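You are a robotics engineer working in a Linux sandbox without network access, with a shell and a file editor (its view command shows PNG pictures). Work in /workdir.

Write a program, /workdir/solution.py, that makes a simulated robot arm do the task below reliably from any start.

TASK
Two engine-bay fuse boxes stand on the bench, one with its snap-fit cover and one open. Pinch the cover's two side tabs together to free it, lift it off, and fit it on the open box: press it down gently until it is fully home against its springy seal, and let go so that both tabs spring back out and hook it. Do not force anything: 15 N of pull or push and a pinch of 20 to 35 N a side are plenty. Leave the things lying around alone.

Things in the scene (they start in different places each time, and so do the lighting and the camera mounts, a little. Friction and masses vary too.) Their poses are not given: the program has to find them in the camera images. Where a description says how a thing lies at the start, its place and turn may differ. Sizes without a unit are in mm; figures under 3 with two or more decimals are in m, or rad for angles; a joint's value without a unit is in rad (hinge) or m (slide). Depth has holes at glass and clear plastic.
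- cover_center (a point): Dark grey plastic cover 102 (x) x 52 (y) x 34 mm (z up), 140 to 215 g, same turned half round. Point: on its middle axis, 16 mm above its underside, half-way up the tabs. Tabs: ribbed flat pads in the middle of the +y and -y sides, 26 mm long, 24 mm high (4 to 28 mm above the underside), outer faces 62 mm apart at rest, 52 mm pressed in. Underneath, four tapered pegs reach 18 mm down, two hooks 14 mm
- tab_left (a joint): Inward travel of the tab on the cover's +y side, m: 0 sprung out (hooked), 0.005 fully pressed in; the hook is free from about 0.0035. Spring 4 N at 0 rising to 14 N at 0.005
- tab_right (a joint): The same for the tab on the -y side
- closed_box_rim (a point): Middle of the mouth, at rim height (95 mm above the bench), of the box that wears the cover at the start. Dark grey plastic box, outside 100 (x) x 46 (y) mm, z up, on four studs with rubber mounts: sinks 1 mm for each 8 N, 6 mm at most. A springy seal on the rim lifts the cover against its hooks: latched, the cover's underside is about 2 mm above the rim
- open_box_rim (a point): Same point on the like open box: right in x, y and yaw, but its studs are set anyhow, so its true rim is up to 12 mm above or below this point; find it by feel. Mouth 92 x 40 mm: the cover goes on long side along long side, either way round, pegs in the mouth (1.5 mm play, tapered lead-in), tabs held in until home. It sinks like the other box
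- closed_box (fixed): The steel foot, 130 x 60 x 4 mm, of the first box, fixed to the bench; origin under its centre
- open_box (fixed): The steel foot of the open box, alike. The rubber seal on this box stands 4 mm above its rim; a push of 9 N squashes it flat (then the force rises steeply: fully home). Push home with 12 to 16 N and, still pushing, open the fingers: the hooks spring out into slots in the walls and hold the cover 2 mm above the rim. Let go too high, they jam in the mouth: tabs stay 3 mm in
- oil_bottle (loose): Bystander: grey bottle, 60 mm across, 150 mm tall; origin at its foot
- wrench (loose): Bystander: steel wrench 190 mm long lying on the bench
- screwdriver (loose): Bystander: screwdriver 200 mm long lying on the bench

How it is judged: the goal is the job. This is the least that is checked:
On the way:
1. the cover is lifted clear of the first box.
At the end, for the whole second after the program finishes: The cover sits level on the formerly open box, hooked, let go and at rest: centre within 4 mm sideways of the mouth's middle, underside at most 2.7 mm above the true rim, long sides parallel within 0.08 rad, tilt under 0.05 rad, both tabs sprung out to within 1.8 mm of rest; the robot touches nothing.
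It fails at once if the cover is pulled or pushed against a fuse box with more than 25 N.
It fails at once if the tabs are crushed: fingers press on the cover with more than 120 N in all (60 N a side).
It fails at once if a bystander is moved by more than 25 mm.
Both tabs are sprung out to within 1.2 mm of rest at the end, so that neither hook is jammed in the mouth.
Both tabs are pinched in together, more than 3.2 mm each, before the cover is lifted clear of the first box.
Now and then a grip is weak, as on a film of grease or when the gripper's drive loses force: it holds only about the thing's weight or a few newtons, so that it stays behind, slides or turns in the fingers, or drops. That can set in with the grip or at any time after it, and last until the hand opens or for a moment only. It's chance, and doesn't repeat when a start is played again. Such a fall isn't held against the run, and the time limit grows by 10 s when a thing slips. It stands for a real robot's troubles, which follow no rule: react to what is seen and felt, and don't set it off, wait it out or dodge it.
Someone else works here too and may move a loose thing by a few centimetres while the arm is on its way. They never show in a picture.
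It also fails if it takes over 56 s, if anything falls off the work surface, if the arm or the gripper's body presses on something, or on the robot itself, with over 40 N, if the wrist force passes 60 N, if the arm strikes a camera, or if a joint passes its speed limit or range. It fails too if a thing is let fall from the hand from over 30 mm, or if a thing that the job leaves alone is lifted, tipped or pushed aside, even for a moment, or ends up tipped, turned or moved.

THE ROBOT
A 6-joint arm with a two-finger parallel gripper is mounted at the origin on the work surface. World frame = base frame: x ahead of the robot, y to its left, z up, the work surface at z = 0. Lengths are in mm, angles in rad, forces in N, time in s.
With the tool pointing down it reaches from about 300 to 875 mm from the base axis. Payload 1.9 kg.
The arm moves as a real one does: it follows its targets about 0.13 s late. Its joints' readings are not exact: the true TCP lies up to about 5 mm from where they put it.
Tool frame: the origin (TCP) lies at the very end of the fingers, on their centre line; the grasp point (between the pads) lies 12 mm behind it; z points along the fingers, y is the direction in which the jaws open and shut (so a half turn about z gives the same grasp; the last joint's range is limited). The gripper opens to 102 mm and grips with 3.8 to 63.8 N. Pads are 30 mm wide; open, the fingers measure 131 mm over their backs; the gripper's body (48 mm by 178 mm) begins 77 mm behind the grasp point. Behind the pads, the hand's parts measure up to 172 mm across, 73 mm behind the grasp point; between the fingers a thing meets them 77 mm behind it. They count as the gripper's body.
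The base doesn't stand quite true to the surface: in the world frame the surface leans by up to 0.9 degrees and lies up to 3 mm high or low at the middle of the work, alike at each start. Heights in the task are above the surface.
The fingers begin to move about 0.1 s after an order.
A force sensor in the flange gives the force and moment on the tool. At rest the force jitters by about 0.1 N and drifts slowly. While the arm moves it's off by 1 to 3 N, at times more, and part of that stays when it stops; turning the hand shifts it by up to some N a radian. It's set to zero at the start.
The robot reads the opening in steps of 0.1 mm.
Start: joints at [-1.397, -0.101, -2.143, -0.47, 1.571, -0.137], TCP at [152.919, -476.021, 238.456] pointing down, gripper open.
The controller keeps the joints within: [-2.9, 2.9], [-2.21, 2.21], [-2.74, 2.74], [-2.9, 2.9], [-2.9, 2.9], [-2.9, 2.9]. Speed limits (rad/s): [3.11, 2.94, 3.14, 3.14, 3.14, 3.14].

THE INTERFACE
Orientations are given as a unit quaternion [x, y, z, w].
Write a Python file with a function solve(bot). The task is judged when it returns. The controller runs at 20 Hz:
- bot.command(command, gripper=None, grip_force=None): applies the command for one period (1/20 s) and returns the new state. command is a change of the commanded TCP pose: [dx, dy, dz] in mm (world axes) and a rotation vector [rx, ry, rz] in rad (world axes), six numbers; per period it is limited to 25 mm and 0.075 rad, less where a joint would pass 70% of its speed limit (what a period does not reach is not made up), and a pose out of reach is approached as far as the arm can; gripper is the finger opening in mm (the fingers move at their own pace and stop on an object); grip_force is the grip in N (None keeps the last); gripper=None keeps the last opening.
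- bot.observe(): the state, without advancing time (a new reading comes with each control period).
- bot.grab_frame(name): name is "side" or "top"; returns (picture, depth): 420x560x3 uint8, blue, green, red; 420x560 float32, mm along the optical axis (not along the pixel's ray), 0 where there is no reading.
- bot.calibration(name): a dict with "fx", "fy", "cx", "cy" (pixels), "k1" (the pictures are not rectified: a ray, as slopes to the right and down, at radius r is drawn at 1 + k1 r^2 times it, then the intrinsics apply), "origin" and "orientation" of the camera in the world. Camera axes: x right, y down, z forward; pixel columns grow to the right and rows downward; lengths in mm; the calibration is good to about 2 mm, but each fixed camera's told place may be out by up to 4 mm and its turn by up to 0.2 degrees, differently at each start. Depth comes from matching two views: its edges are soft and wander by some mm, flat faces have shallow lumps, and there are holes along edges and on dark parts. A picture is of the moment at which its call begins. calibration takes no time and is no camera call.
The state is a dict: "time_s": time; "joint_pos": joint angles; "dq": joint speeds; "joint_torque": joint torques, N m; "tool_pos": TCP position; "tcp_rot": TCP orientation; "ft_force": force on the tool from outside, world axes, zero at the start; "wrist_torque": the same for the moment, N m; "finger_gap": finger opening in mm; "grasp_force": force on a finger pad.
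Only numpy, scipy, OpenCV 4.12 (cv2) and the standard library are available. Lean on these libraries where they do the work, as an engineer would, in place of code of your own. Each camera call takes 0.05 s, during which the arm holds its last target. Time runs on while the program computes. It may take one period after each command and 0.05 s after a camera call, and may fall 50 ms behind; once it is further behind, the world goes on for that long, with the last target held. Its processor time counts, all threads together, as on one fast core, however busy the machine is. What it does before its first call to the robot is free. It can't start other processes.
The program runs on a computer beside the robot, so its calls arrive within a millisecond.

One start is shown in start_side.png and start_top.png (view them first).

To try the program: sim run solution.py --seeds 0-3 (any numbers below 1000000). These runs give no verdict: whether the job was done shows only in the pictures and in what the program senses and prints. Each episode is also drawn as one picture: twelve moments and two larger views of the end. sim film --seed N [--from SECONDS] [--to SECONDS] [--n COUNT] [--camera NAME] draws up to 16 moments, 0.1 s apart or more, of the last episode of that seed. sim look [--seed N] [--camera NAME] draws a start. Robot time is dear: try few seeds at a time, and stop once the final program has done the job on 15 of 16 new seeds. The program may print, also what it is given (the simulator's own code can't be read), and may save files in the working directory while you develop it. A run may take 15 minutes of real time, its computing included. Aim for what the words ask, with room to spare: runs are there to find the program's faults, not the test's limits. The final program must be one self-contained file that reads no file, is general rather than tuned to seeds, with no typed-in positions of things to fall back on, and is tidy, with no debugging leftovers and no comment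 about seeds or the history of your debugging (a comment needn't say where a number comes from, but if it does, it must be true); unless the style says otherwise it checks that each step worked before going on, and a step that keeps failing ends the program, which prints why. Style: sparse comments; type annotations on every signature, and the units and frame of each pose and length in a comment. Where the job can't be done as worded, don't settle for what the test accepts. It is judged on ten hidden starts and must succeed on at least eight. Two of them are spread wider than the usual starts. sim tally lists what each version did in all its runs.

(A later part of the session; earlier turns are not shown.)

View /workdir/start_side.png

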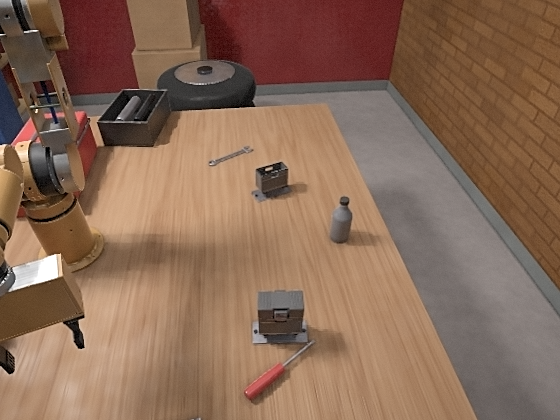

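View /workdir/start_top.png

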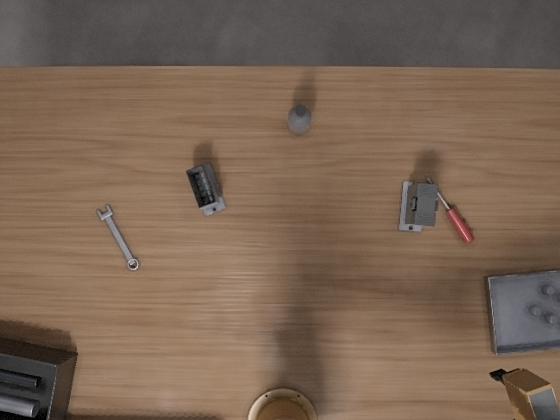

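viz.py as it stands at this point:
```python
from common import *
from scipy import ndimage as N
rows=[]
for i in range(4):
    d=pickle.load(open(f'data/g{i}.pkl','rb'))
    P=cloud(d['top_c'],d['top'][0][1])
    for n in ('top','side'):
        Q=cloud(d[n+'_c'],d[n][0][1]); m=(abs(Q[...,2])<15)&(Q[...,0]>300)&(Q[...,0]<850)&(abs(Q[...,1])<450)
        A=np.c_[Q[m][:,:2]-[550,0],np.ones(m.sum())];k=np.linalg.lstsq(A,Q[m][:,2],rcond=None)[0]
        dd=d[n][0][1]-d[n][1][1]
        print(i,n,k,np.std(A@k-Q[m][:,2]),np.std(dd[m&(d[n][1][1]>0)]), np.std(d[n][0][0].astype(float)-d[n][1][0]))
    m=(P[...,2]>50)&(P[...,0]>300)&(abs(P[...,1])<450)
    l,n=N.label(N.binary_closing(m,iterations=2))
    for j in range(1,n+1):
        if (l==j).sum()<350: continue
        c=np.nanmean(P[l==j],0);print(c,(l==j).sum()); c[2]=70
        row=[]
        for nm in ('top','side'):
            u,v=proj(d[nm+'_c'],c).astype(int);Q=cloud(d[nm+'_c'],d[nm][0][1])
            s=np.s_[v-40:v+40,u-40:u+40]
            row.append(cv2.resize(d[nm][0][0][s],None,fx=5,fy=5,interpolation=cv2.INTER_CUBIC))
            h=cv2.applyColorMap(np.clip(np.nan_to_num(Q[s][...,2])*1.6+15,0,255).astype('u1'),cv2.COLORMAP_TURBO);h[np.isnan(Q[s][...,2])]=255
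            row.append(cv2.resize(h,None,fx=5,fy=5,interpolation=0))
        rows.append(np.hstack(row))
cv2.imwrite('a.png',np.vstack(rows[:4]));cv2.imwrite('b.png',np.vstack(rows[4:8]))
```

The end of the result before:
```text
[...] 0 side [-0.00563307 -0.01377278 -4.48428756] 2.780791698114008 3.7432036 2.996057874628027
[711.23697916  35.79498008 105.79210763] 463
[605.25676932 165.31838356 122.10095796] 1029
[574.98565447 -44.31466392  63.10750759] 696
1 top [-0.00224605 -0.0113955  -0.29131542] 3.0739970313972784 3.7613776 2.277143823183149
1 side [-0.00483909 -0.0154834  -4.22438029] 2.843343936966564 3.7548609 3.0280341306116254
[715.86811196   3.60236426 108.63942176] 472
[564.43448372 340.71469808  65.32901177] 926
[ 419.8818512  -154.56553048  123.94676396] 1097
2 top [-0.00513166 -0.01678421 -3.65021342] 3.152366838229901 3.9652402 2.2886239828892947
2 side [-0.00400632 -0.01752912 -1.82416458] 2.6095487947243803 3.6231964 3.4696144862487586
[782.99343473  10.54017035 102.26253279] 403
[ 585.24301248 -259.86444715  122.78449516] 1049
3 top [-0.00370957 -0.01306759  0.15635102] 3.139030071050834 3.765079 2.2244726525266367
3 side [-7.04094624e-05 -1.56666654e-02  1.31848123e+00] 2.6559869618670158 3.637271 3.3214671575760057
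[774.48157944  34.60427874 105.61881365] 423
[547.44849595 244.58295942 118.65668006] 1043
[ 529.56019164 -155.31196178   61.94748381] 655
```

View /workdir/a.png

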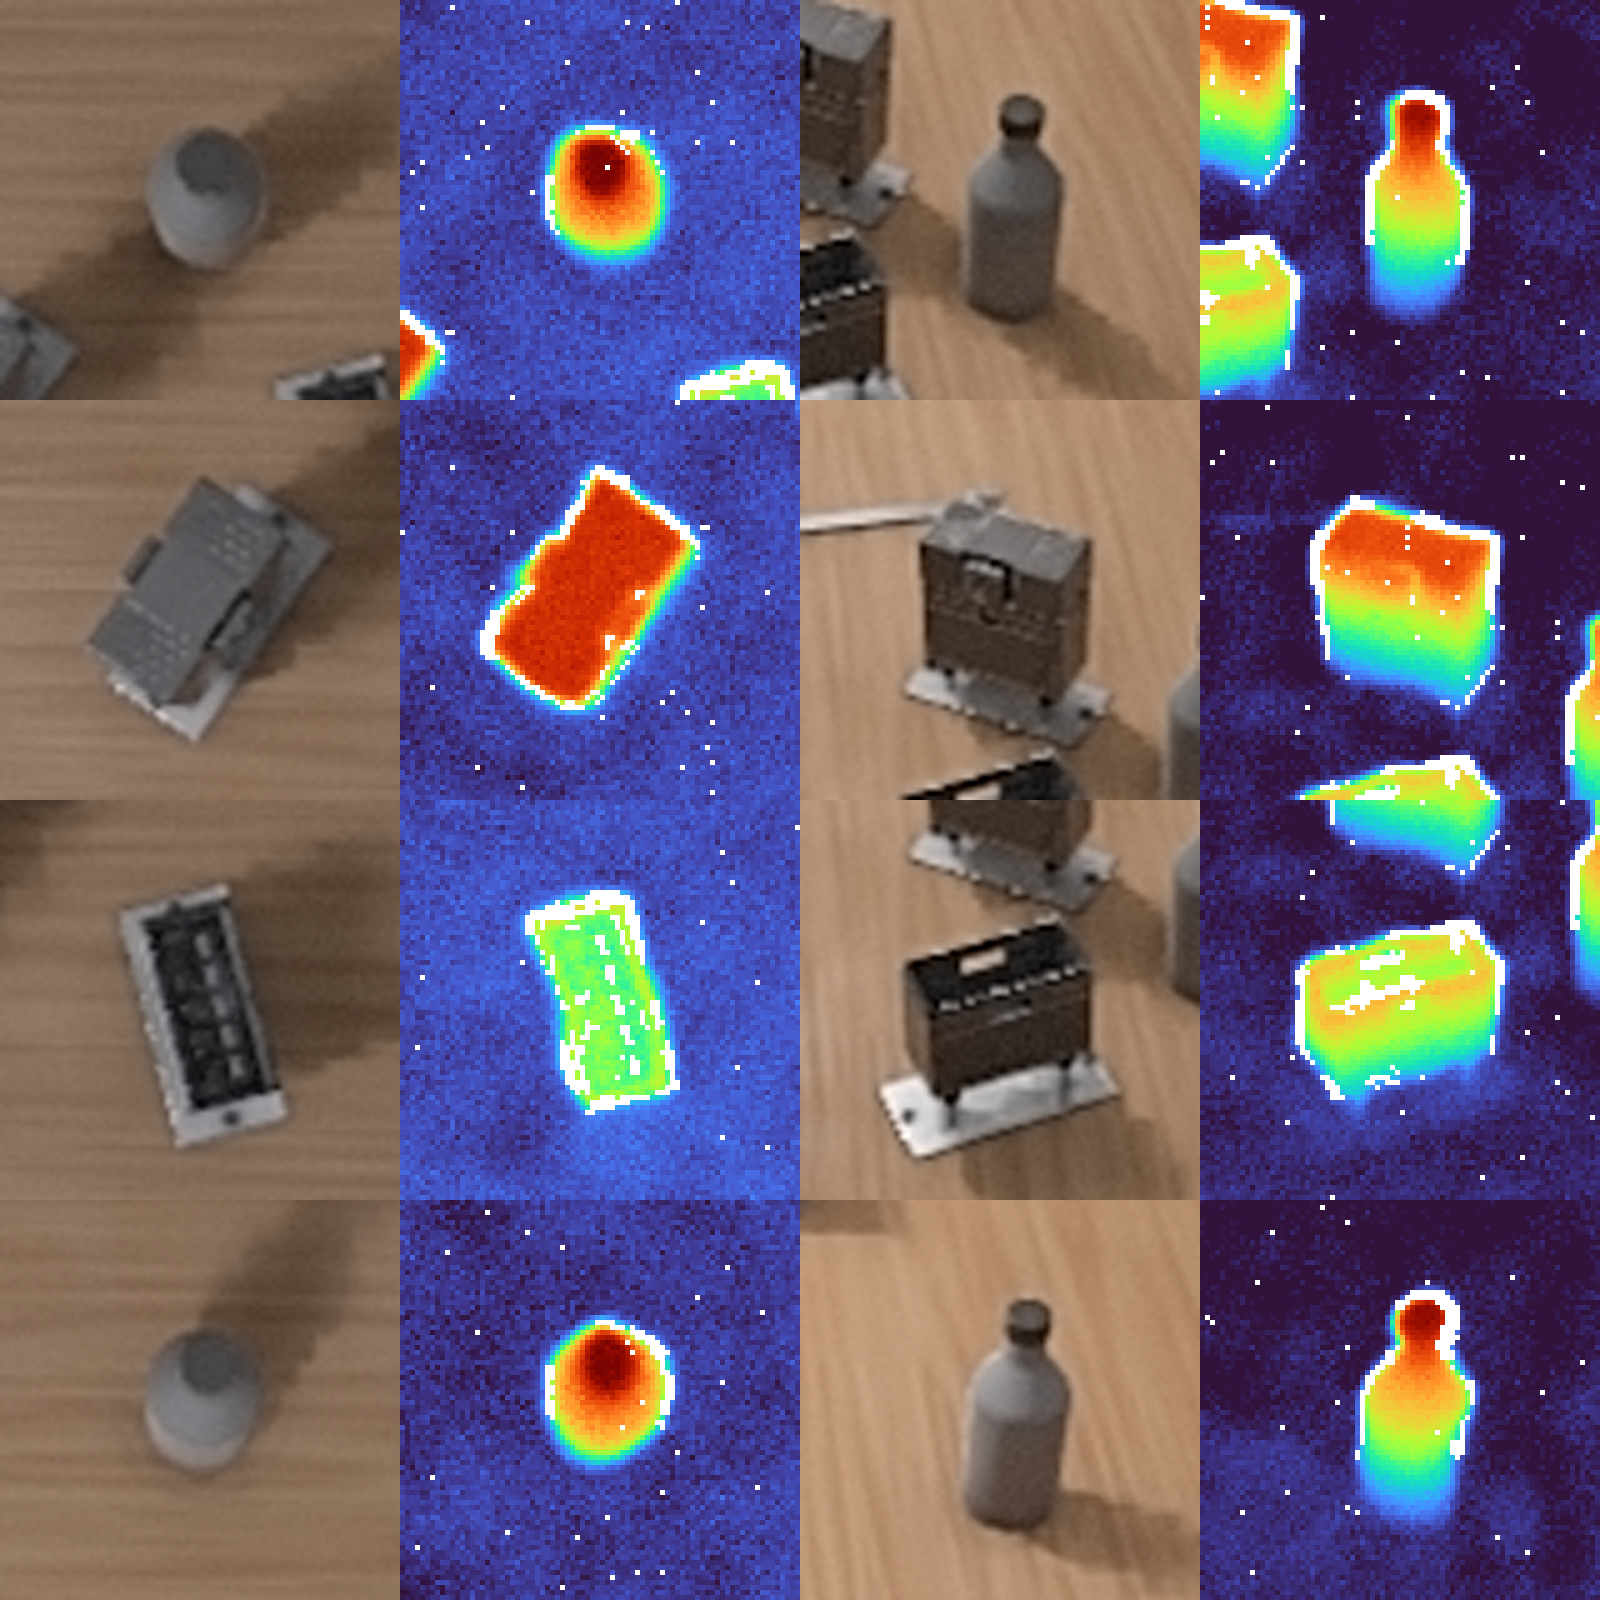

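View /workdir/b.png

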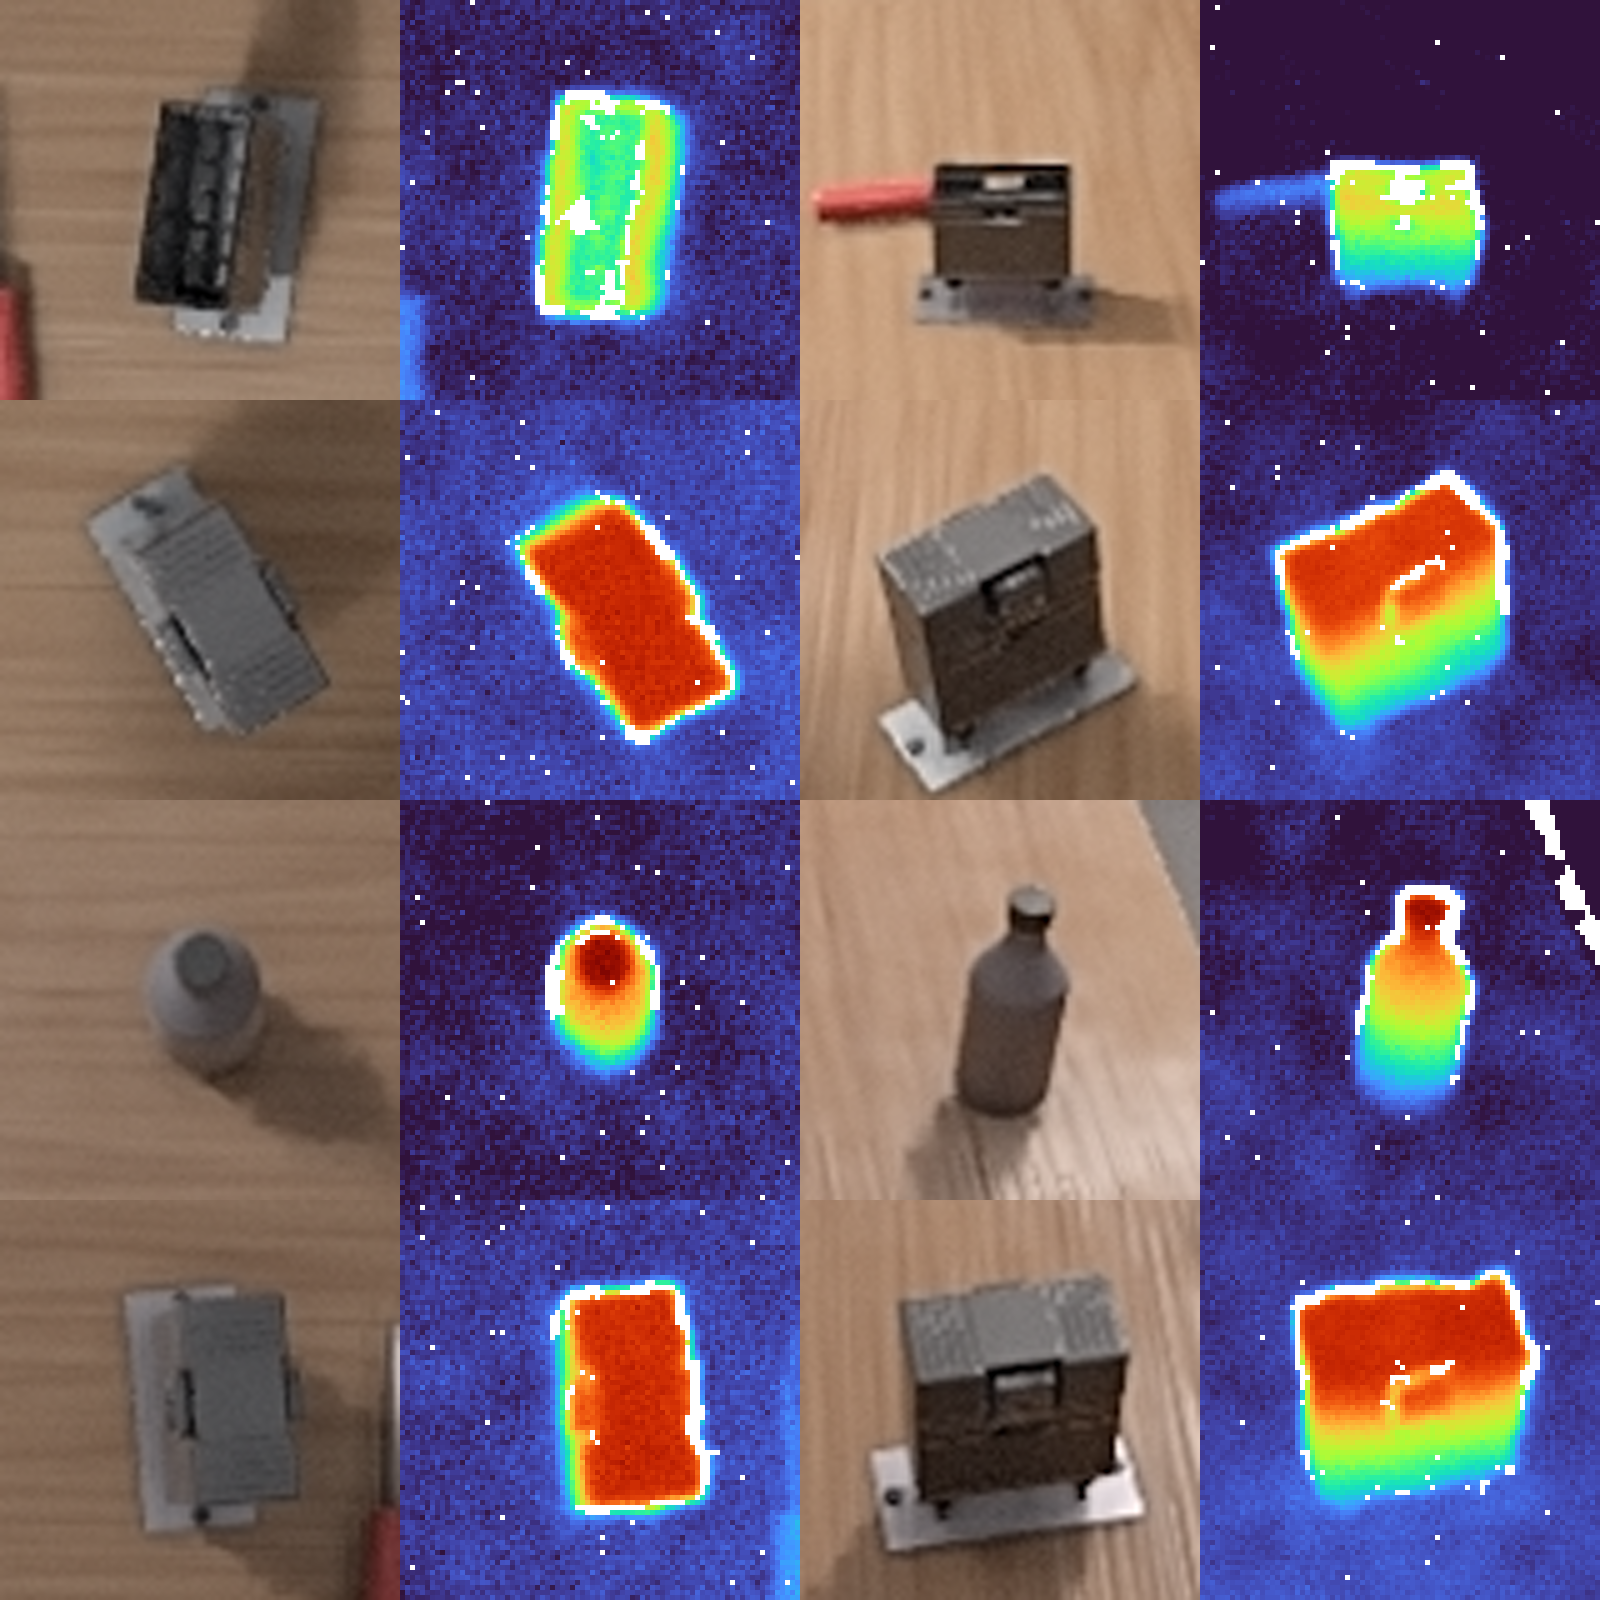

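```bash
cd /workdir; cat > vis.py <<'E'
from __future__ import annotations

from dataclasses import dataclass
from itertools import product
from typing import Any, Callable

import cv2
import numpy as np
from scipy import ndimage, optimize
from scipy.spatial.transform import Rotation

cv2.setNumThreads(1)
Vec = np.ndarray
Block = tuple[Vec, Vec]  # centre and half sizes, mm, in the frame of the part

RIM = 95.0
COVER_TOP = 34.0

def block(sx: float, sy: float, z0: float, z1: float) -> Block:
    return np.array([0, 0, (z0 + z1) / 2]), np.array([sx / 2, sy / 2, (z1 - z0) / 2])

def turn(yaw: float) -> Vec:
    c, s = np.cos(yaw), np.sin(yaw)
    return np.array([[c, -s, 0], [s, c, 0], [0, 0, 1]])

class Camera:
    def __init__(self, bot: Any, name: str) -> None:
        c = bot.calibration(name)
        self.name = name
        self.K = np.array([[c["fx"], 0, c["cx"]], [0, c["fy"], c["cy"]], [0, 0, 1]])
        self.k1 = c["k1"]
        self.origin = np.array(c["origin"], float)
        self.rot = Rotation.from_quat(c["orientation"]).as_matrix()
        pixels = np.mgrid[:420, :560][::-1].reshape(2, -1).T.astype(np.float32)
        slopes = cv2.undistortPoints(pixels[:, None], self.K, np.array([self.k1, 0, 0, 0]))
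        self.rays = np.dstack([slopes.reshape(420, 560, 2), np.ones((420, 560))]).astype(np.float32)

    def capture(self, bot: Any, count: int) -> None:
        frames = [bot.grab_frame(self.name) for _ in range(count)]
        self.picture = np.mean([f[0] for f in frames], axis=0, dtype=np.float32)
        depths = np.array([f[1] for f in frames])
        seen = (depths > 0).sum(0)
        self.depth = np.where(seen > count // 2, depths.sum(0) / np.maximum(seen, 1), np.nan)
        log = np.log(self.picture + 12)
        grey = log.mean(2, keepdims=True)
        self.contrast = grey + 3 * (log - grey)

    def cloud(self) -> Vec:
        ok = np.isfinite(self.depth)
        return (self.rays[ok] * self.depth[ok, None]) @ self.rot.T + self.origin

    def project(self, points: Vec) -> Vec:
        q = (points - self.origin) @ self.rot
        s = q[..., :2] / q[..., 2:]
        s = s * (1 + self.k1 * (s * s).sum(-1, keepdims=True))
        return s * self.K.diagonal()[:2] + self.K[:2, 2]

def bench_plane(points: Vec) -> Vec:
    p = points[::7]
    p = p[(p[:, 0] > 250) & (p[:, 0] < 850) & (abs(p[:, 1]) < 450)]
    a = np.c_[p[:, :2], np.ones(len(p))]
    k = np.zeros(3)
    for band in (20, 8, 5):
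        near = abs(a @ k - p[:, 2]) < band
        k = np.linalg.lstsq(a[near], p[near, 2], rcond=None)[0]
    return k

def level(cams):
    planes = [bench_plane(c.cloud()) for c in cams]
    k = np.mean(planes, 0)
    mid = np.array([550, 0, 1.])
    tilt = Rotation.align_vectors([[-k[0], -k[1], 1]], [[0, 0, 1]])[0].as_matrix()
    org = np.array([0, 0, k[2]])
    for c, p in zip(cams, planes):
        own = Rotation.align_vectors([[-p[0], -p[1], 1]], [[0, 0, 1]])[0].as_matrix()
        # lay each camera's own plane on z = 0
        pivot = np.array([550, 0, p @ mid])
        c.origin = own.T @ (c.origin - pivot) + [550, 0, 0]
        c.rot = own.T @ c.rot
    return tilt, np.array([550, 0, k @ mid]) - tilt @ [550, 0, 0]

def edge_samples(blocks, eye):
    pts, dirs, owner = [], [], []
    for i, (c, h) in enumerate(blocks):
        for axis, sa, sb in product(range(3), (-1, 1), (-1, 1)):
            if h[axis] < 6 or (h[2] < 3 and (sb if axis == 0 else sa) < 0):
                continue
            e = np.eye(3)[[axis, (axis + 1) % 3, (axis + 2) % 3]]
            n = max(1, round(h[axis] / 8))
            t = ((np.arange(4 * n) + 0.5) / (2 * n) - 1) * h[axis]
            pts.append(c + (sa * e[1] + sb * e[2]) * h + t[:, None] * e[0])
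            dirs += [e[0]] * n
            owner += [i] * n
    pts = np.concatenate(pts).reshape(-1, 4, 3)
    ray = eye - pts
    hidden = np.zeros(pts.shape[:2], bool)
    for c, h in blocks:
        t = np.sort([(c - h + 0.1 - pts) / ray, (c + h - 0.1 - pts) / ray], axis=0)
        hidden |= np.maximum(t[0].max(-1), 0) < t[1].min(-1)
    keep = ~hidden.any(1)
    return pts[keep], np.array(dirs)[keep], np.array(owner)[keep]

def fit_box(cam, pose, covered, free_h, depth=70):
    pose = np.array(pose, float)
    for blur, step in ((1.5, 3.0), (0.7, 1.0)):
        h = pose[3]
        blocks = [block(130, 60, 0, 4), block(100, 46, h - depth, h + (2 if covered else 4))]
        if covered:
            blocks += [block(102, 52, h + 2, h + 36), block(26, 62, h + 6, h + 30)]
        base = np.r_[pose[:2], 0]
        pts, dirs, owner = edge_samples(blocks, (cam.origin - base) @ turn(pose[2]))
        rises = (owner > 0)[:, None, None] * np.array([0, 0, 1.])
        def pixels(p, q):
            return cam.project((q + rises * (p[3] - h)) @ turn(p[2]).T + [p[0], p[1], 0])
        t = (pixels(pose, pts + dirs[:, None]) - pixels(pose, pts)).mean(1)
        length = np.linalg.norm(t, axis=1)
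        normal = (t[:, ::-1] * [1, -1] / length[:, None])[:, None] * 0.5
        px = pixels(pose, pts).reshape(-1, 2)
        lo = np.maximum(px.min(0).astype(int) - 15, 0); hi = px.max(0).astype(int) + 15
        img = cv2.GaussianBlur(cam.contrast[lo[1]:hi[1], lo[0]:hi[0]], (0, 0), blur)
        img = cv2.resize(img, None, fx=4, fy=4, interpolation=cv2.INTER_CUBIC)
        scale = np.array([1, 1, 0.02, 1.0])
        n = 4 if free_h else 3
        def at(v):
            return pose + np.pad(v, (0, 4 - n)) * scale
        def cost(v):
            q = pixels(at(v), pts) - lo
            q = (np.concatenate([q + normal, q - normal], 1) * 4 + 1.5).astype(np.float32)
            s = cv2.remap(img, q, None, cv2.INTER_LINEAR, borderMode=cv2.BORDER_REPLICATE)
            g = np.linalg.norm((s[:, :4] - s[:, 4:]).mean(1), axis=1)
            return -(length * np.sqrt(g + 0.02)).sum() / length.sum()
        r = optimize.minimize(cost, np.zeros(n), method="Nelder-Mead", options=dict(initial_simplex=np.vstack([np.zeros(n), step * np.eye(n)]), xatol=0.08, fatol=1))
        pose = at(r.x)
    return pose, -r.fun, pixels(pose, pts).reshape(-1, 2)

def coarse(cams):
    p = np.vstack([c.cloud() for c in cams])
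    p = p[(p[:, 2] > 45) & (p[:, 2] < 170) & (p[:, 0] > 250) & (p[:, 0] < 950) & (abs(p[:, 1]) < 560)]
    cell = ((p[:, :2] - [250, -560]) / 5).astype(int)
    grid = np.zeros((141, 225)); np.add.at(grid, tuple(cell.T), 1)
    labels, n = ndimage.label(ndimage.uniform_filter(grid, 3) > 1.2)
    out = []
    for i in range(1, n + 1):
        q = p[labels[tuple(cell.T)] == i]
        if len(q) < 150: continue
        top = np.percentile(q[:, 2], 93)
        q = q[q[:, 2] > top - 35]
        best = None
        for yaw in np.arange(-np.pi / 2, np.pi / 2, 0.03):
            lo, hi = np.percentile(q[:, :2] @ turn(yaw)[:2, :2], [3, 97], axis=0)
            s = hi - lo
            if s[0] >= s[1] and (best is None or s.prod() < best[0].prod()):
                best = s, turn(yaw)[:2, :2] @ (lo + hi) / 2, yaw
        out.append((*best, top, len(q)))
    return out
E
cat > t1.py <<'E'
from vis import *
import pickle,time,sys
np.set_printoptions(precision=2,suppress=True,linewidth=160)
class B:
    def __init__(s,i): s.d=pickle.load(open(f'data/g{i}.pkl','rb'));s.k=0
    def calibration(s,n): return s.d[n+'_c']
    def grab_frame(s,n): s.k+=1;return s.d[n][s.k%4]
rows=[]
for i in range(8):
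    b=B(i);cams=[Camera(b,n) for n in('top','side')]
    t=time.time()
    for c in cams:c.capture(b,4)
    level(cams);row=[]
    for s,c,yaw,top,n in sorted(coarse(cams),key=lambda x:x[3]):
        print(i,s,c,round(yaw,2),round(top,1),n)
        if not(80<s[0]<115 and 30<s[1]<66): continue
        cov=top>120
        p=[*c,yaw,95 if cov else top]
        for cam in cams[::-1]:
            q,sc,px=fit_box(cam,p,cov,cam.name=='side');p[3]=q[3]
            print('     ',cam.name,q[:2],round(q[2],3),round(q[3],1),round(sc,3))
            u,v=px.mean(0).astype(int)-35
            im=cv2.resize((255*(cam.picture[v:v+70,u:u+70]/255)**.7).astype('u1'),None,fx=6,fy=6,interpolation=cv2.INTER_CUBIC)
            for x in px: cv2.circle(im,tuple(((x-[u,v]+.5)*6).astype(int)),1,(0,255,0),-1)
            row.append(im)
    print(time.time()-t)
    rows.append(np.hstack((row+[row[0]*0]*4)[:4]))
cv2.imwrite('a.png',np.vstack(rows[:4]));cv2.imwrite('b.png',np.vstack(rows[4:8]))
E
python3 t1.py
```

View /workdir/a.png

```text
0 [98.88 50.67] [570.87 -46.19] 0.26 95.3 920
      side [570.63 -46.67] 0.277 108.8 0.719
      top [572.29 -47.55] 0.256 108.8 0.65
0 [93.43 53.76] [605.08 163.49] -0.52 131.2 1378
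      side [603.52 165.74] -0.581 94.8 0.569
      top [605.51 165.69] -0.591 94.8 0.485
0 [33.89 28.29] [716.36  34.99] 1.49 146.6 279
0.3353078365325928
1 [95.07 53.36] [563.04 337.25] -0.1 92.9 1022
      side [562.96 338.2 ] -0.121 98.0 0.71
      top [562.79 338.69] -0.098 98.0 0.588
1 [99.95 58.77] [ 417.79 -163.74] 0.53 132.4 1842
      side [ 417.31 -163.81] 0.545 95.7 0.603
      top [ 419.26 -161.81] 0.558 95.7 0.43
1 [33.58 29.66] [721.72   0.72] -1.27 147.0 314
0.3058454990386963
2 [102.81  48.24] [436.62 211.68] -0.4 83.6 991
      side [435.25 214.25] -0.427 88.6 0.703
      top [431.3  211.68] -0.407 88.6 0.584
2 [93.4  52.05] [ 586.69 -266.8 ] 0.14 132.6 1888
      side [ 587.97 -262.08] 0.102 98.0 0.619
      top [ 585.49 -268.51] 0.124 98.0 0.431
2 [32.16 26.34] [788.55  11.03] 1.49 145.4 290
0.3284482955932617
3 [96.87 48.61] [ 532.07 -156.04] -0.55 88.7 1210
      side [ 530.56 -155.71] -0.533 94.2 0.799
      top [ 526.54 -157.44] -0.583 94.2 0.576
3 [96.56 51.88] [552.96 242.63] -0.52 132.3 1350
      side [552.  246.3] -0.495 95.6 0.656
      top [549.74 248.92] -0.497 95.6 0.525
3 [29.94 28.26] [782.    30.92] 1.37 144.3 276
0.26486921310424805
4 [97.05 50.69] [ 549.16 -155.78] -0.4 97.3 1282
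      side [ 546.24 -155.89] -0.384 102.8 0.532
      top [ 546.04 -155.64] -0.39 102.8 0.591
4 [93.8  52.84] [613.25 127.86] -0.49 133.1 1384
      side [611.23 132.79] -0.498 91.6 0.472
      top [611.54 131.22] -0.506 91.6 0.46
4 [30.8  28.67] [714.48  51.4 ] -0.37 145.5 262
0.28518033027648926
5 [97.78 50.87] [533.28 134.12] -0.58 91.0 825
      side [529.53 134.66] -0.557 96.3 0.75
      top [530.85 134.15] -0.558 96.3 0.563
5 [96.34 54.17] [ 406.71 -242.33] -0.28 132.9 1856
      side [ 405.31 -240.27] -0.251 99.9 0.724
      top [ 405.03 -241.11] -0.27 99.9 0.483
5 [36.38 26.06] [763.67 -28.71] 1.28 147.2 318
0.3002328872680664
6 [93.79 53.8 ] [ 590.08 -157.39] -0.19 78.3 1086
      side [ 587.74 -155.44] -0.193 81.6 0.641
      top [ 588.61 -161.84] -0.198 81.6 0.555
6 [89.83 49.77] [498.16 148.17] -0.16 131.7 1400
      side [496.92 163.27] -0.141 87.4 0.594
      top [496.64 147.16] -0.153 87.4 0.501
6 [30.31 29.94] [741.33  -4.95] 0.77 147.2 299
0.3195502758026123
7 [99.38 50.13] [595.93 157.93] 0.44 84.1 806
      side [593.99 166.4 ] 0.386 85.1 0.555
      top [595.34 155.39] 0.392 85.1 0.609
7 [94.79 51.35] [ 448.25 -264.33] -0.31 132.4 1970
      side [ 446.8  -259.23] -0.333 94.6 0.557
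      top [ 447.02 -265.53] -0.313 94.6 0.458
7 [30.14 25.75] [725.9   67.97] -1.12 144.4 253
0.20519018173217773
```

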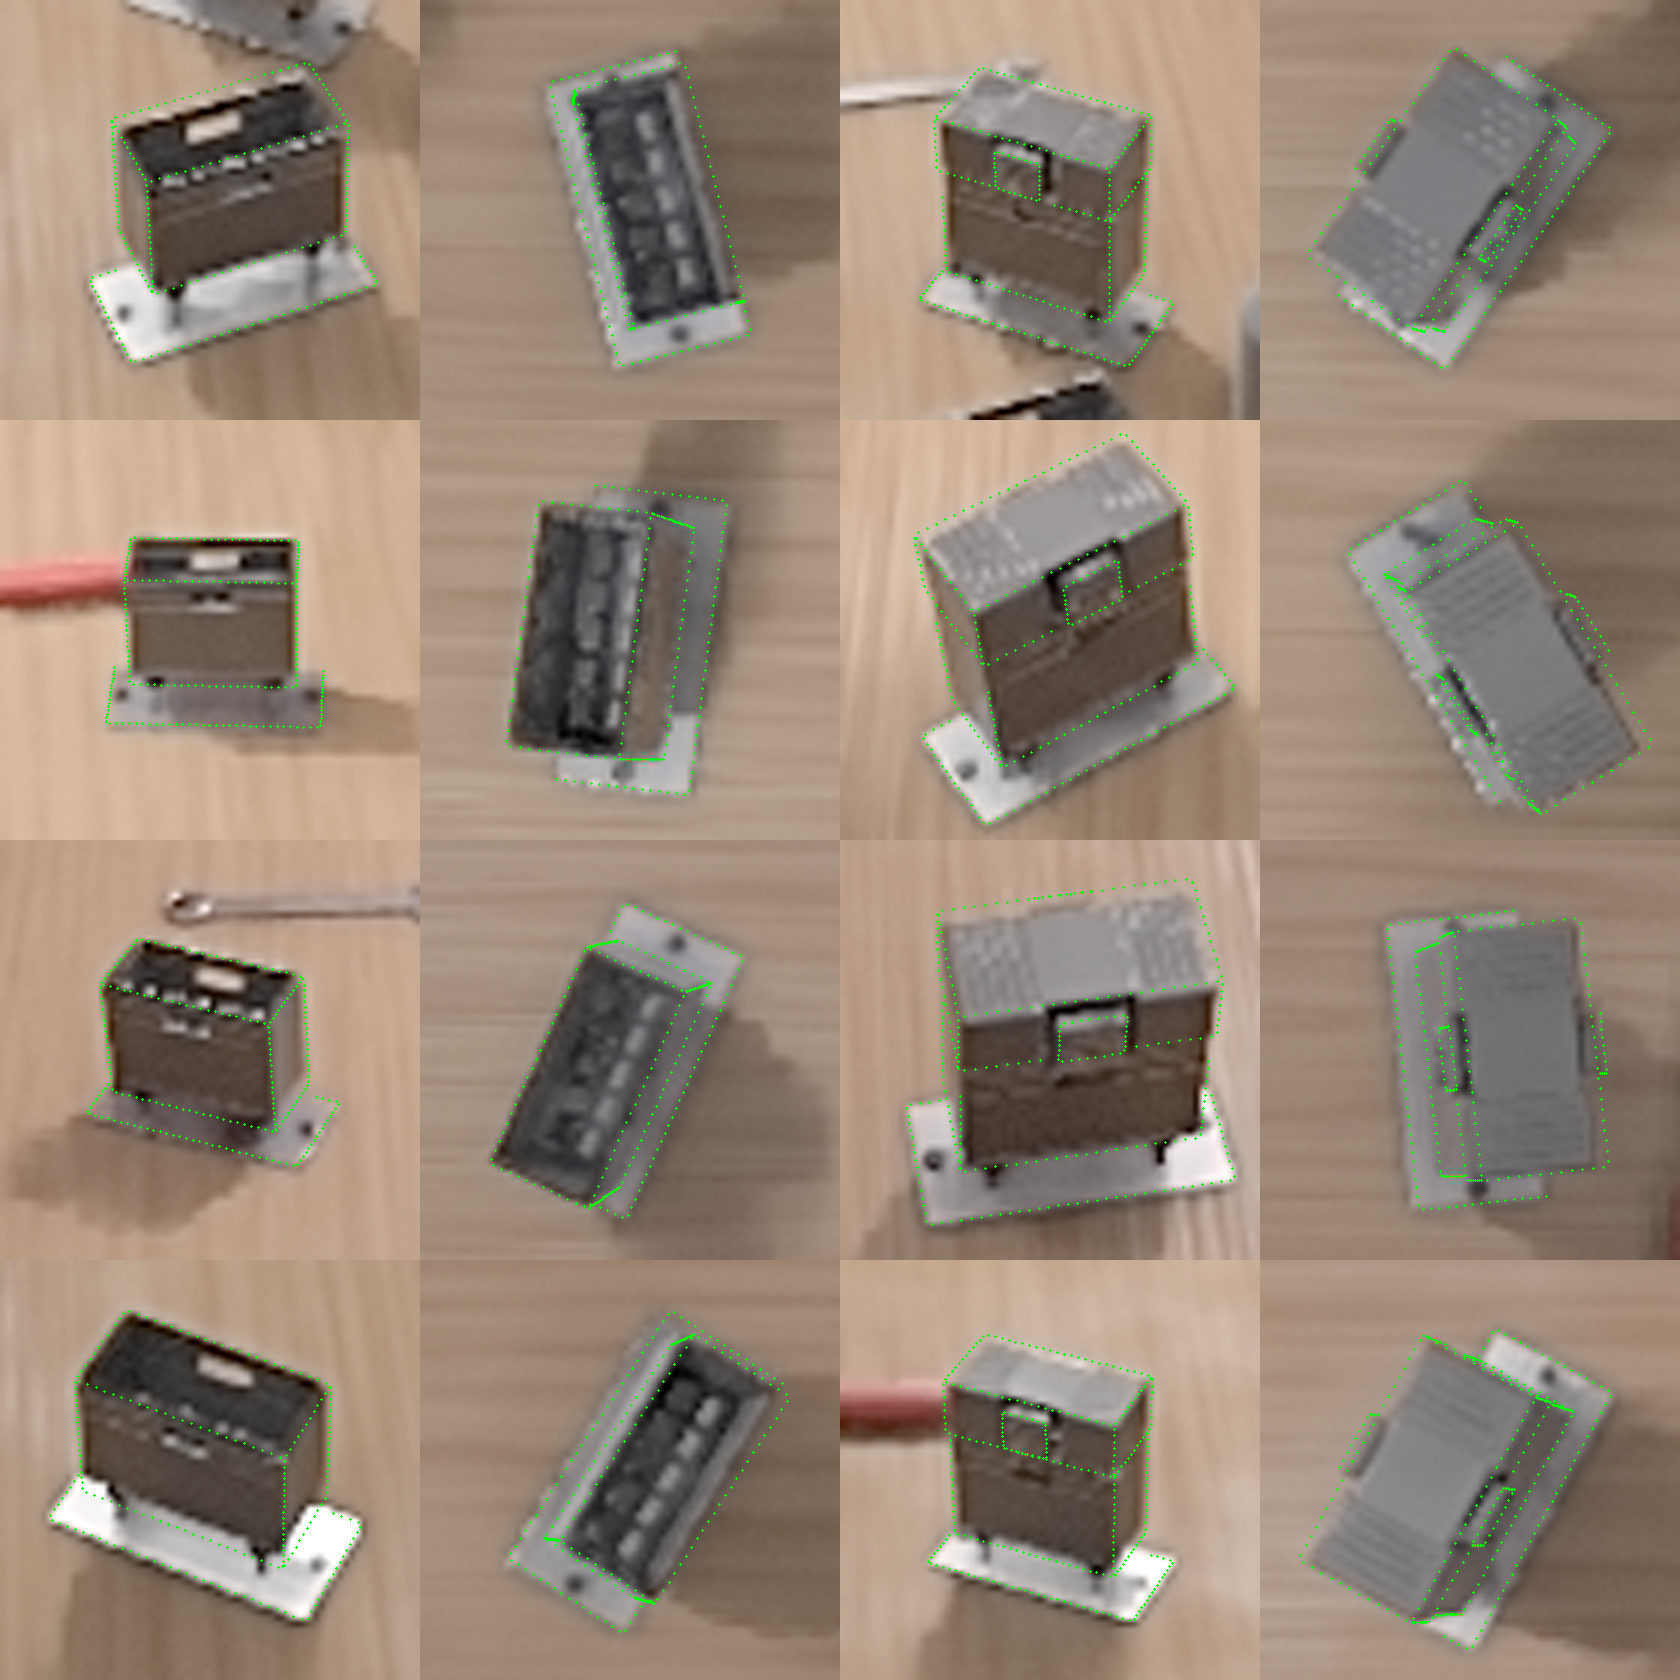

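```bash
cd /workdir; cat > t2.py <<'E'
exec(open('t1.py').read().split('rows=[]')[0])
import vis
data=[]
for i in range(8):
    b=B(i);cams=[Camera(b,n) for n in('top','side')]
    for c in cams:c.capture(b,4)
    level(cams)
    for s,c,yaw,top,n in sorted(coarse(cams),key=lambda x:x[3]):
        if 80<s[0]<115 and 30<s[1]<66: data.append((cams,top>120,[*c,yaw,95 if top>120 else top+3]))
pickle.dump(data,open('fits.pkl','wb'))
for dep in (60,62,64,66,68,70,72,74):
    r=[fit_box(c[1],p,cov,True,dep) for c,cov,p in data]
    print(dep,np.mean([x[1] for x in r[::2]]),np.mean([x[1] for x in r[1::2]]),np.array([x[0][3] for x in r[::2]]),np.array([x[0][3] for x in r[1::2]]))
rows=[]
for c,cov,p in [data[k] for k in (5,6,11,0)]:
    cam=c[1];u,v=cam.project(np.array([p[0],p[1],65])).astype(int)-36
    rows.append(cv2.resize((255*(cam.picture[v:v+72,u:u+72]/255)**.6).astype('u1'),None,fx=11,fy=11,interpolation=cv2.INTER_CUBIC))
cv2.imwrite('a.png',np.vstack([np.hstack(rows[:2]),np.hstack(rows[2:])]))
E
python3 t2.py
```

View /workdir/a.png

```text
60 0.6901964744546489 0.6144768858784617 [100.28  98.43  88.78  93.87 102.81  95.71  81.73  84.88] [91.44 95.64 90.95 91.97 92.8  91.74 87.33 91.02]
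62 0.695920397945684 0.6087837546901028 [100.47 103.36  88.67  94.09 102.48  96.    81.47  82.56] [94.89 95.71 95.54 92.43 91.56 95.46 85.51 94.9 ]
64 0.6931204455893136 0.6075646898573771 [100.47  98.22  88.74  94.1  102.97  96.14  81.74  82.45] [94.71 95.83 95.68 92.63 91.55 96.01 87.52 95.31]
66 0.6862698135107781 0.6059114659163531 [100.71 101.34  88.89  94.35 103.22  96.07  81.6   82.92] [91.36 95.89 97.97 94.98 92.11 96.39 87.58 95.41]
68 0.6822555385036673 0.6024363030679294 [100.86  98.9   88.52  94.3  102.63  96.35  81.59  85.13] [94.45 95.67 97.86 95.29 93.3  99.23 87.4  91.26]
70 0.6760173254419194 0.5992507346855467 [108.77  97.86  88.46  94.2  102.73  96.29  81.25  85.05] [94.78 95.73 98.01 95.55 91.59 99.85 87.44 94.56]
72 0.6684689145448202 0.598937999996396 [108.85  98.14  88.51  93.89 103.06  96.08  81.39  84.92] [94.96 95.74 98.01 95.68 90.64 99.89 87.67 94.97]
74 0.6619397580108844 0.5915109953034877 [109.09  97.77  88.53  93.92 103.24  96.38  81.55  82.47] [ 95.11  95.6   98.1   95.67  91.59 100.1   87.49  95.12]
```

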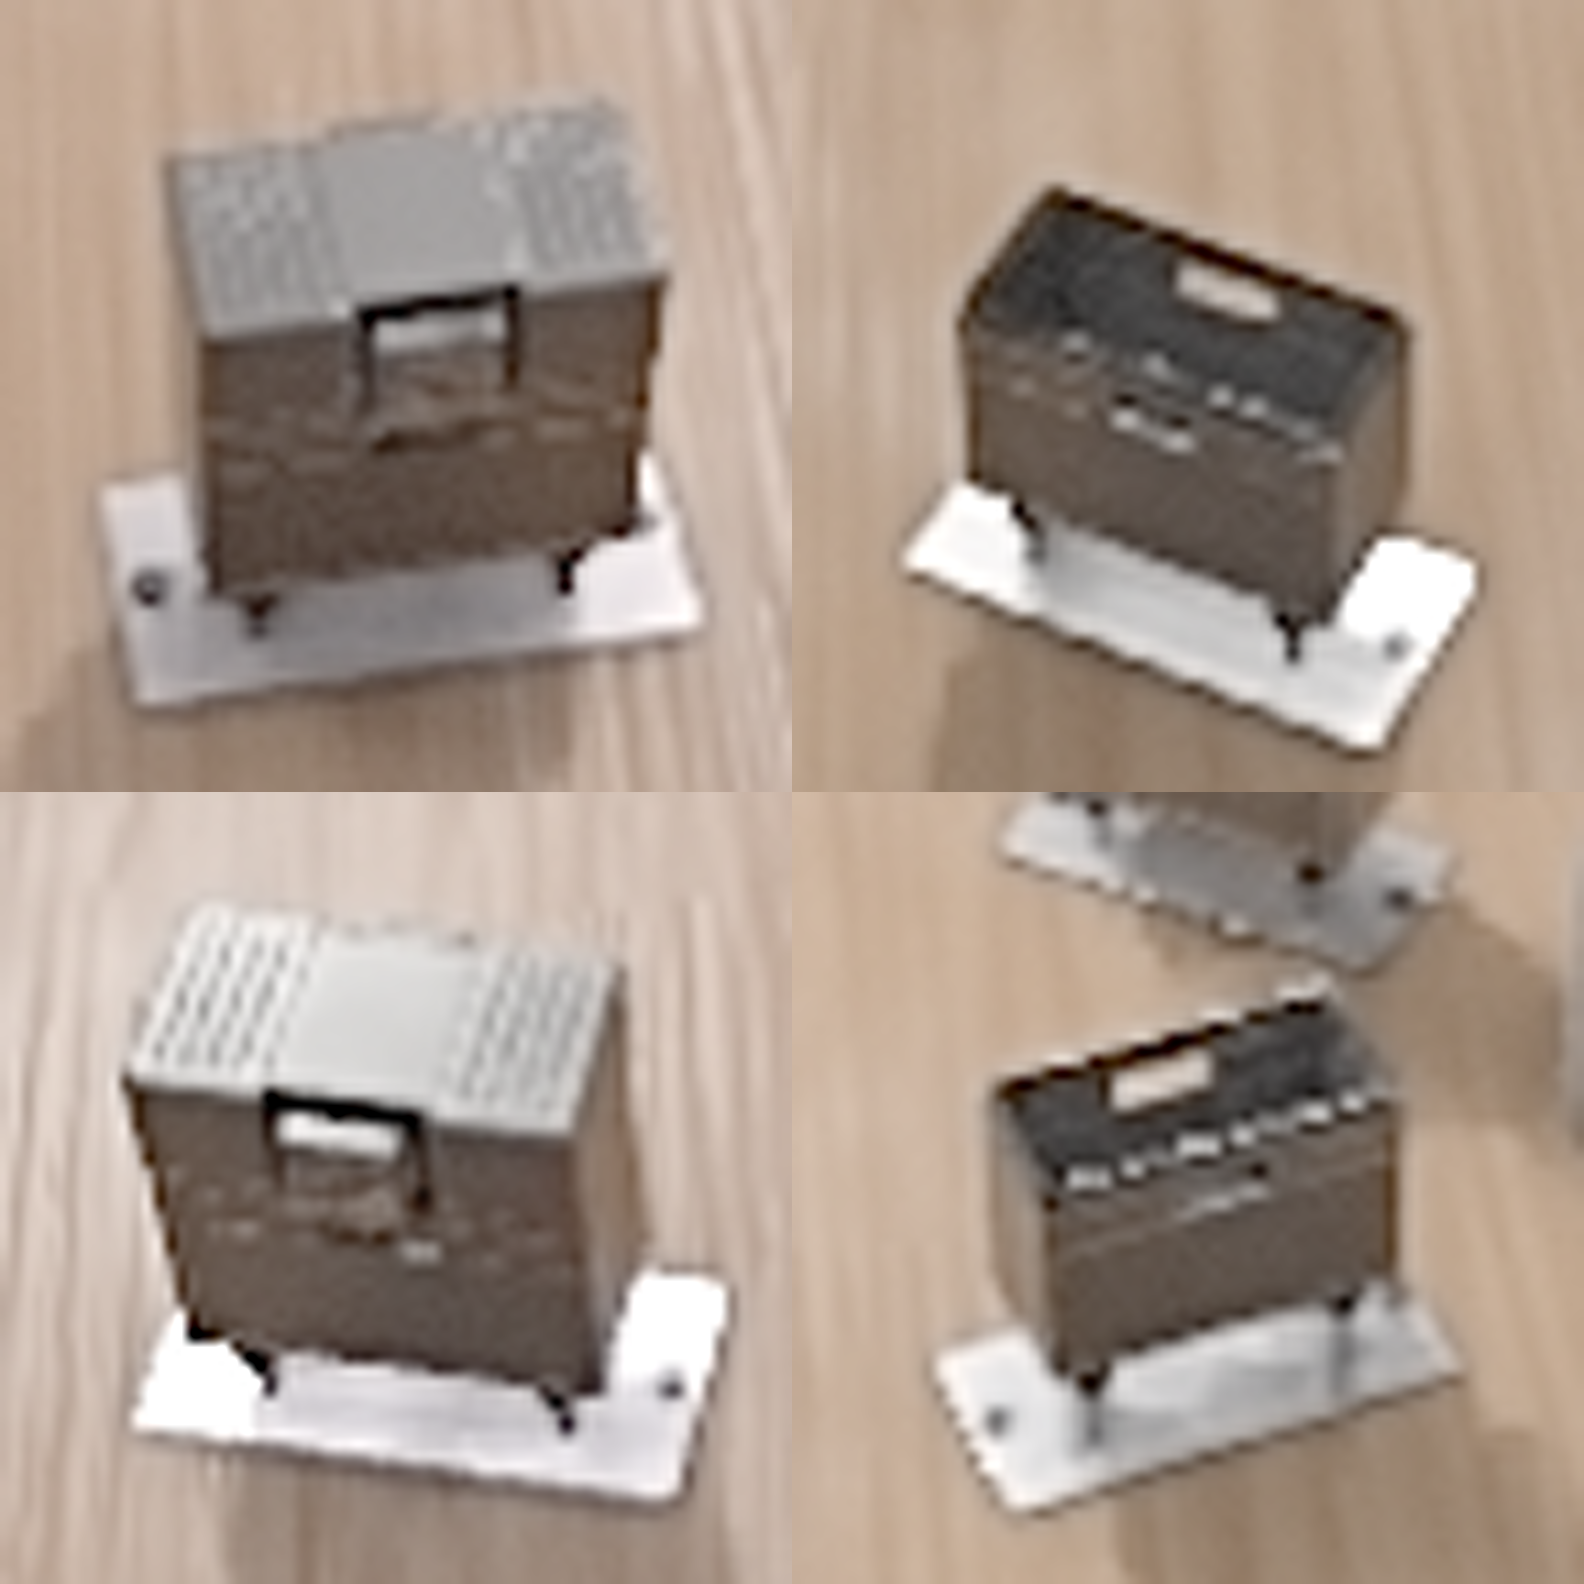

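```bash
cd /workdir; sed -i 's/depth=70/depth=62/; s/for blur, step in ((1.5, 3.0), (0.7, 1.0))/for blur, step in SCHED/; s/np.sqrt(g + 0.02)/(g + 0.01)**POW/' vis.py; cat > t3.py <<'E'
from vis import *
import vis,pickle
np.set_printoptions(precision=3,suppress=True,linewidth=160)
data=pickle.load(open('fits.pkl','rb'))
for mode,cw in (('lin',1),('lin',3),('lin',6),('sqrt',3),('sqrt',6)):
 for c,_,_ in data:
  for cam in c:
    l=cam.picture/100 if mode=='lin' else 2*np.sqrt(cam.picture/100)
    g=l.mean(2,keepdims=True);cam.contrast=g+cw*(l-g)
 for vis.POW in (0.5,1):
  for b in (0.7,1.0,1.3):
    vis.SCHED=((2,3),(b,1))
    D=[];H=[]
    for c,cov,p in data:
        s=fit_box(c[1],p,cov,True)[0];t=fit_box(c[0],[*p[:3],95 if cov else s[3]],cov,False)[0]
        D.append(s-t)
        if cov:H.append(s[3])
    D=np.array(D);rel=D[::2]-D[1::2]
    print(mode,cw,vis.POW,b,'rel',rel[:,:2].mean(0),rel[:,:2].std(0),'yaw',D[:,2].std().round(4),abs(D[:,2]).max().round(3),'h',np.mean(H).round(1),np.std(H).round(2))
E
python3 t3.py
```

```text
lin 1 0.5 0.7 rel [-0.337 -1.153] [1.468 9.17 ] yaw 0.0192 0.059 h 92.1 5.39
lin 1 0.5 1.0 rel [-0.185 -0.8  ] [1.291 9.181] yaw 0.0278 0.065 h 92.7 5.37
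lin 1 0.5 1.3 rel [-0.046 -0.948] [ 1.776 10.374] yaw 0.027 0.072 h 92.7 5.86
lin 1 1 0.7 rel [-0.298 -1.022] [1.27  4.723] yaw 0.0105 0.02 h 90.5 2.55
lin 1 1 1.0 rel [-0.324 -1.154] [0.92  4.066] yaw 0.0199 0.06 h 90.7 2.41
lin 1 1 1.3 rel [ 0.13 -1.9 ] [1.38 4.56] yaw 0.0207 0.037 h 91.1 2.42
lin 3 0.5 0.7 rel [-0.097 -0.103] [1.158 3.092] yaw 0.0133 0.029 h 92.8 1.41
lin 3 0.5 1.0 rel [-0.138 -0.222] [1.227 2.969] yaw 0.015 0.03 h 93.8 1.16
lin 3 0.5 1.3 rel [-0.078 -0.596] [1.284 3.303] yaw 0.0197 0.049 h 93.6 0.84
lin 3 1 0.7 rel [-0.333  0.148] [1.019 2.131] yaw 0.0115 0.036 h 92.0 0.5
lin 3 1 1.0 rel [-0.193 -0.271] [0.914 2.776] yaw 0.0161 0.048 h 92.5 1.27
lin 3 1 1.3 rel [-0.229 -0.606] [1.115 2.746] yaw 0.0164 0.035 h 92.9 0.64
lin 6 0.5 0.7 rel [-0.701  0.342] [1.486 2.499] yaw 0.0115 0.028 h 93.5 1.34
lin 6 0.5 1.0 rel [-0.557  0.207] [1.485 3.262] yaw 0.0115 0.022 h 94.7 0.64
lin 6 0.5 1.3 rel [-0.606 -0.038] [1.663 4.035] yaw 0.0124 0.025 h 94.4 0.72
lin 6 1 0.7 rel [-0.596  0.496] [1.453 2.501] yaw 0.0187 0.063 h 93.2 1.06
lin 6 1 1.0 rel [-0.59  -0.067] [1.461 2.549] yaw 0.0218 0.076 h 92.9 1.08
lin 6 1 1.3 rel [-0.447  0.24 ] [1.364 2.849] yaw 0.0239 0.075 h 93.9 0.54
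sqrt 3 0.5 0.7 rel [0.161 1.031] [1.125 2.692] yaw 0.0129 0.025 h 93.1 1.65
sqrt 3 0.5 1.0 rel [ 0.173 -0.066] [1.08  3.092] yaw 0.0182 0.052 h 93.8 1.15
sqrt 3 0.5 1.3 rel [0.167 0.116] [1.358 2.828] yaw 0.0179 0.045 h 93.5 0.95
sqrt 3 1 0.7 rel [-0.173 -0.153] [1.129 3.924] yaw 0.014 0.039 h 93.5 3.1
sqrt 3 1 1.0 rel [-0.113 -0.478] [0.973 3.532] yaw 0.0186 0.047 h 92.5 2.84
sqrt 3 1 1.3 rel [ 0.07  -0.063] [1.072 2.923] yaw 0.0198 0.045 h 93.1 1.42
sqrt 6 0.5 0.7 rel [-0.784  0.032] [1.501 3.015] yaw 0.0298 0.102 h 94.4 1.35
sqrt 6 0.5 1.0 rel [0.044 0.211] [1.041 2.599] yaw 0.0159 0.036 h 94.5 0.45
sqrt 6 0.5 1.3 rel [-0.41   0.388] [1.198 3.439] yaw 0.0152 0.03 h 94.3 0.63
sqrt 6 1 0.7 rel [-0.507  1.011] [1.651 2.941] yaw 0.0249 0.099 h 94.1 1.5
sqrt 6 1 1.0 rel [0.005 0.599] [0.986 1.935] yaw 0.0159 0.038 h 93.9 1.27
sqrt 6 1 1.3 rel [0.029 0.5  ] [1.09  2.321] yaw 0.0153 0.034 h 93.8 1.02
```

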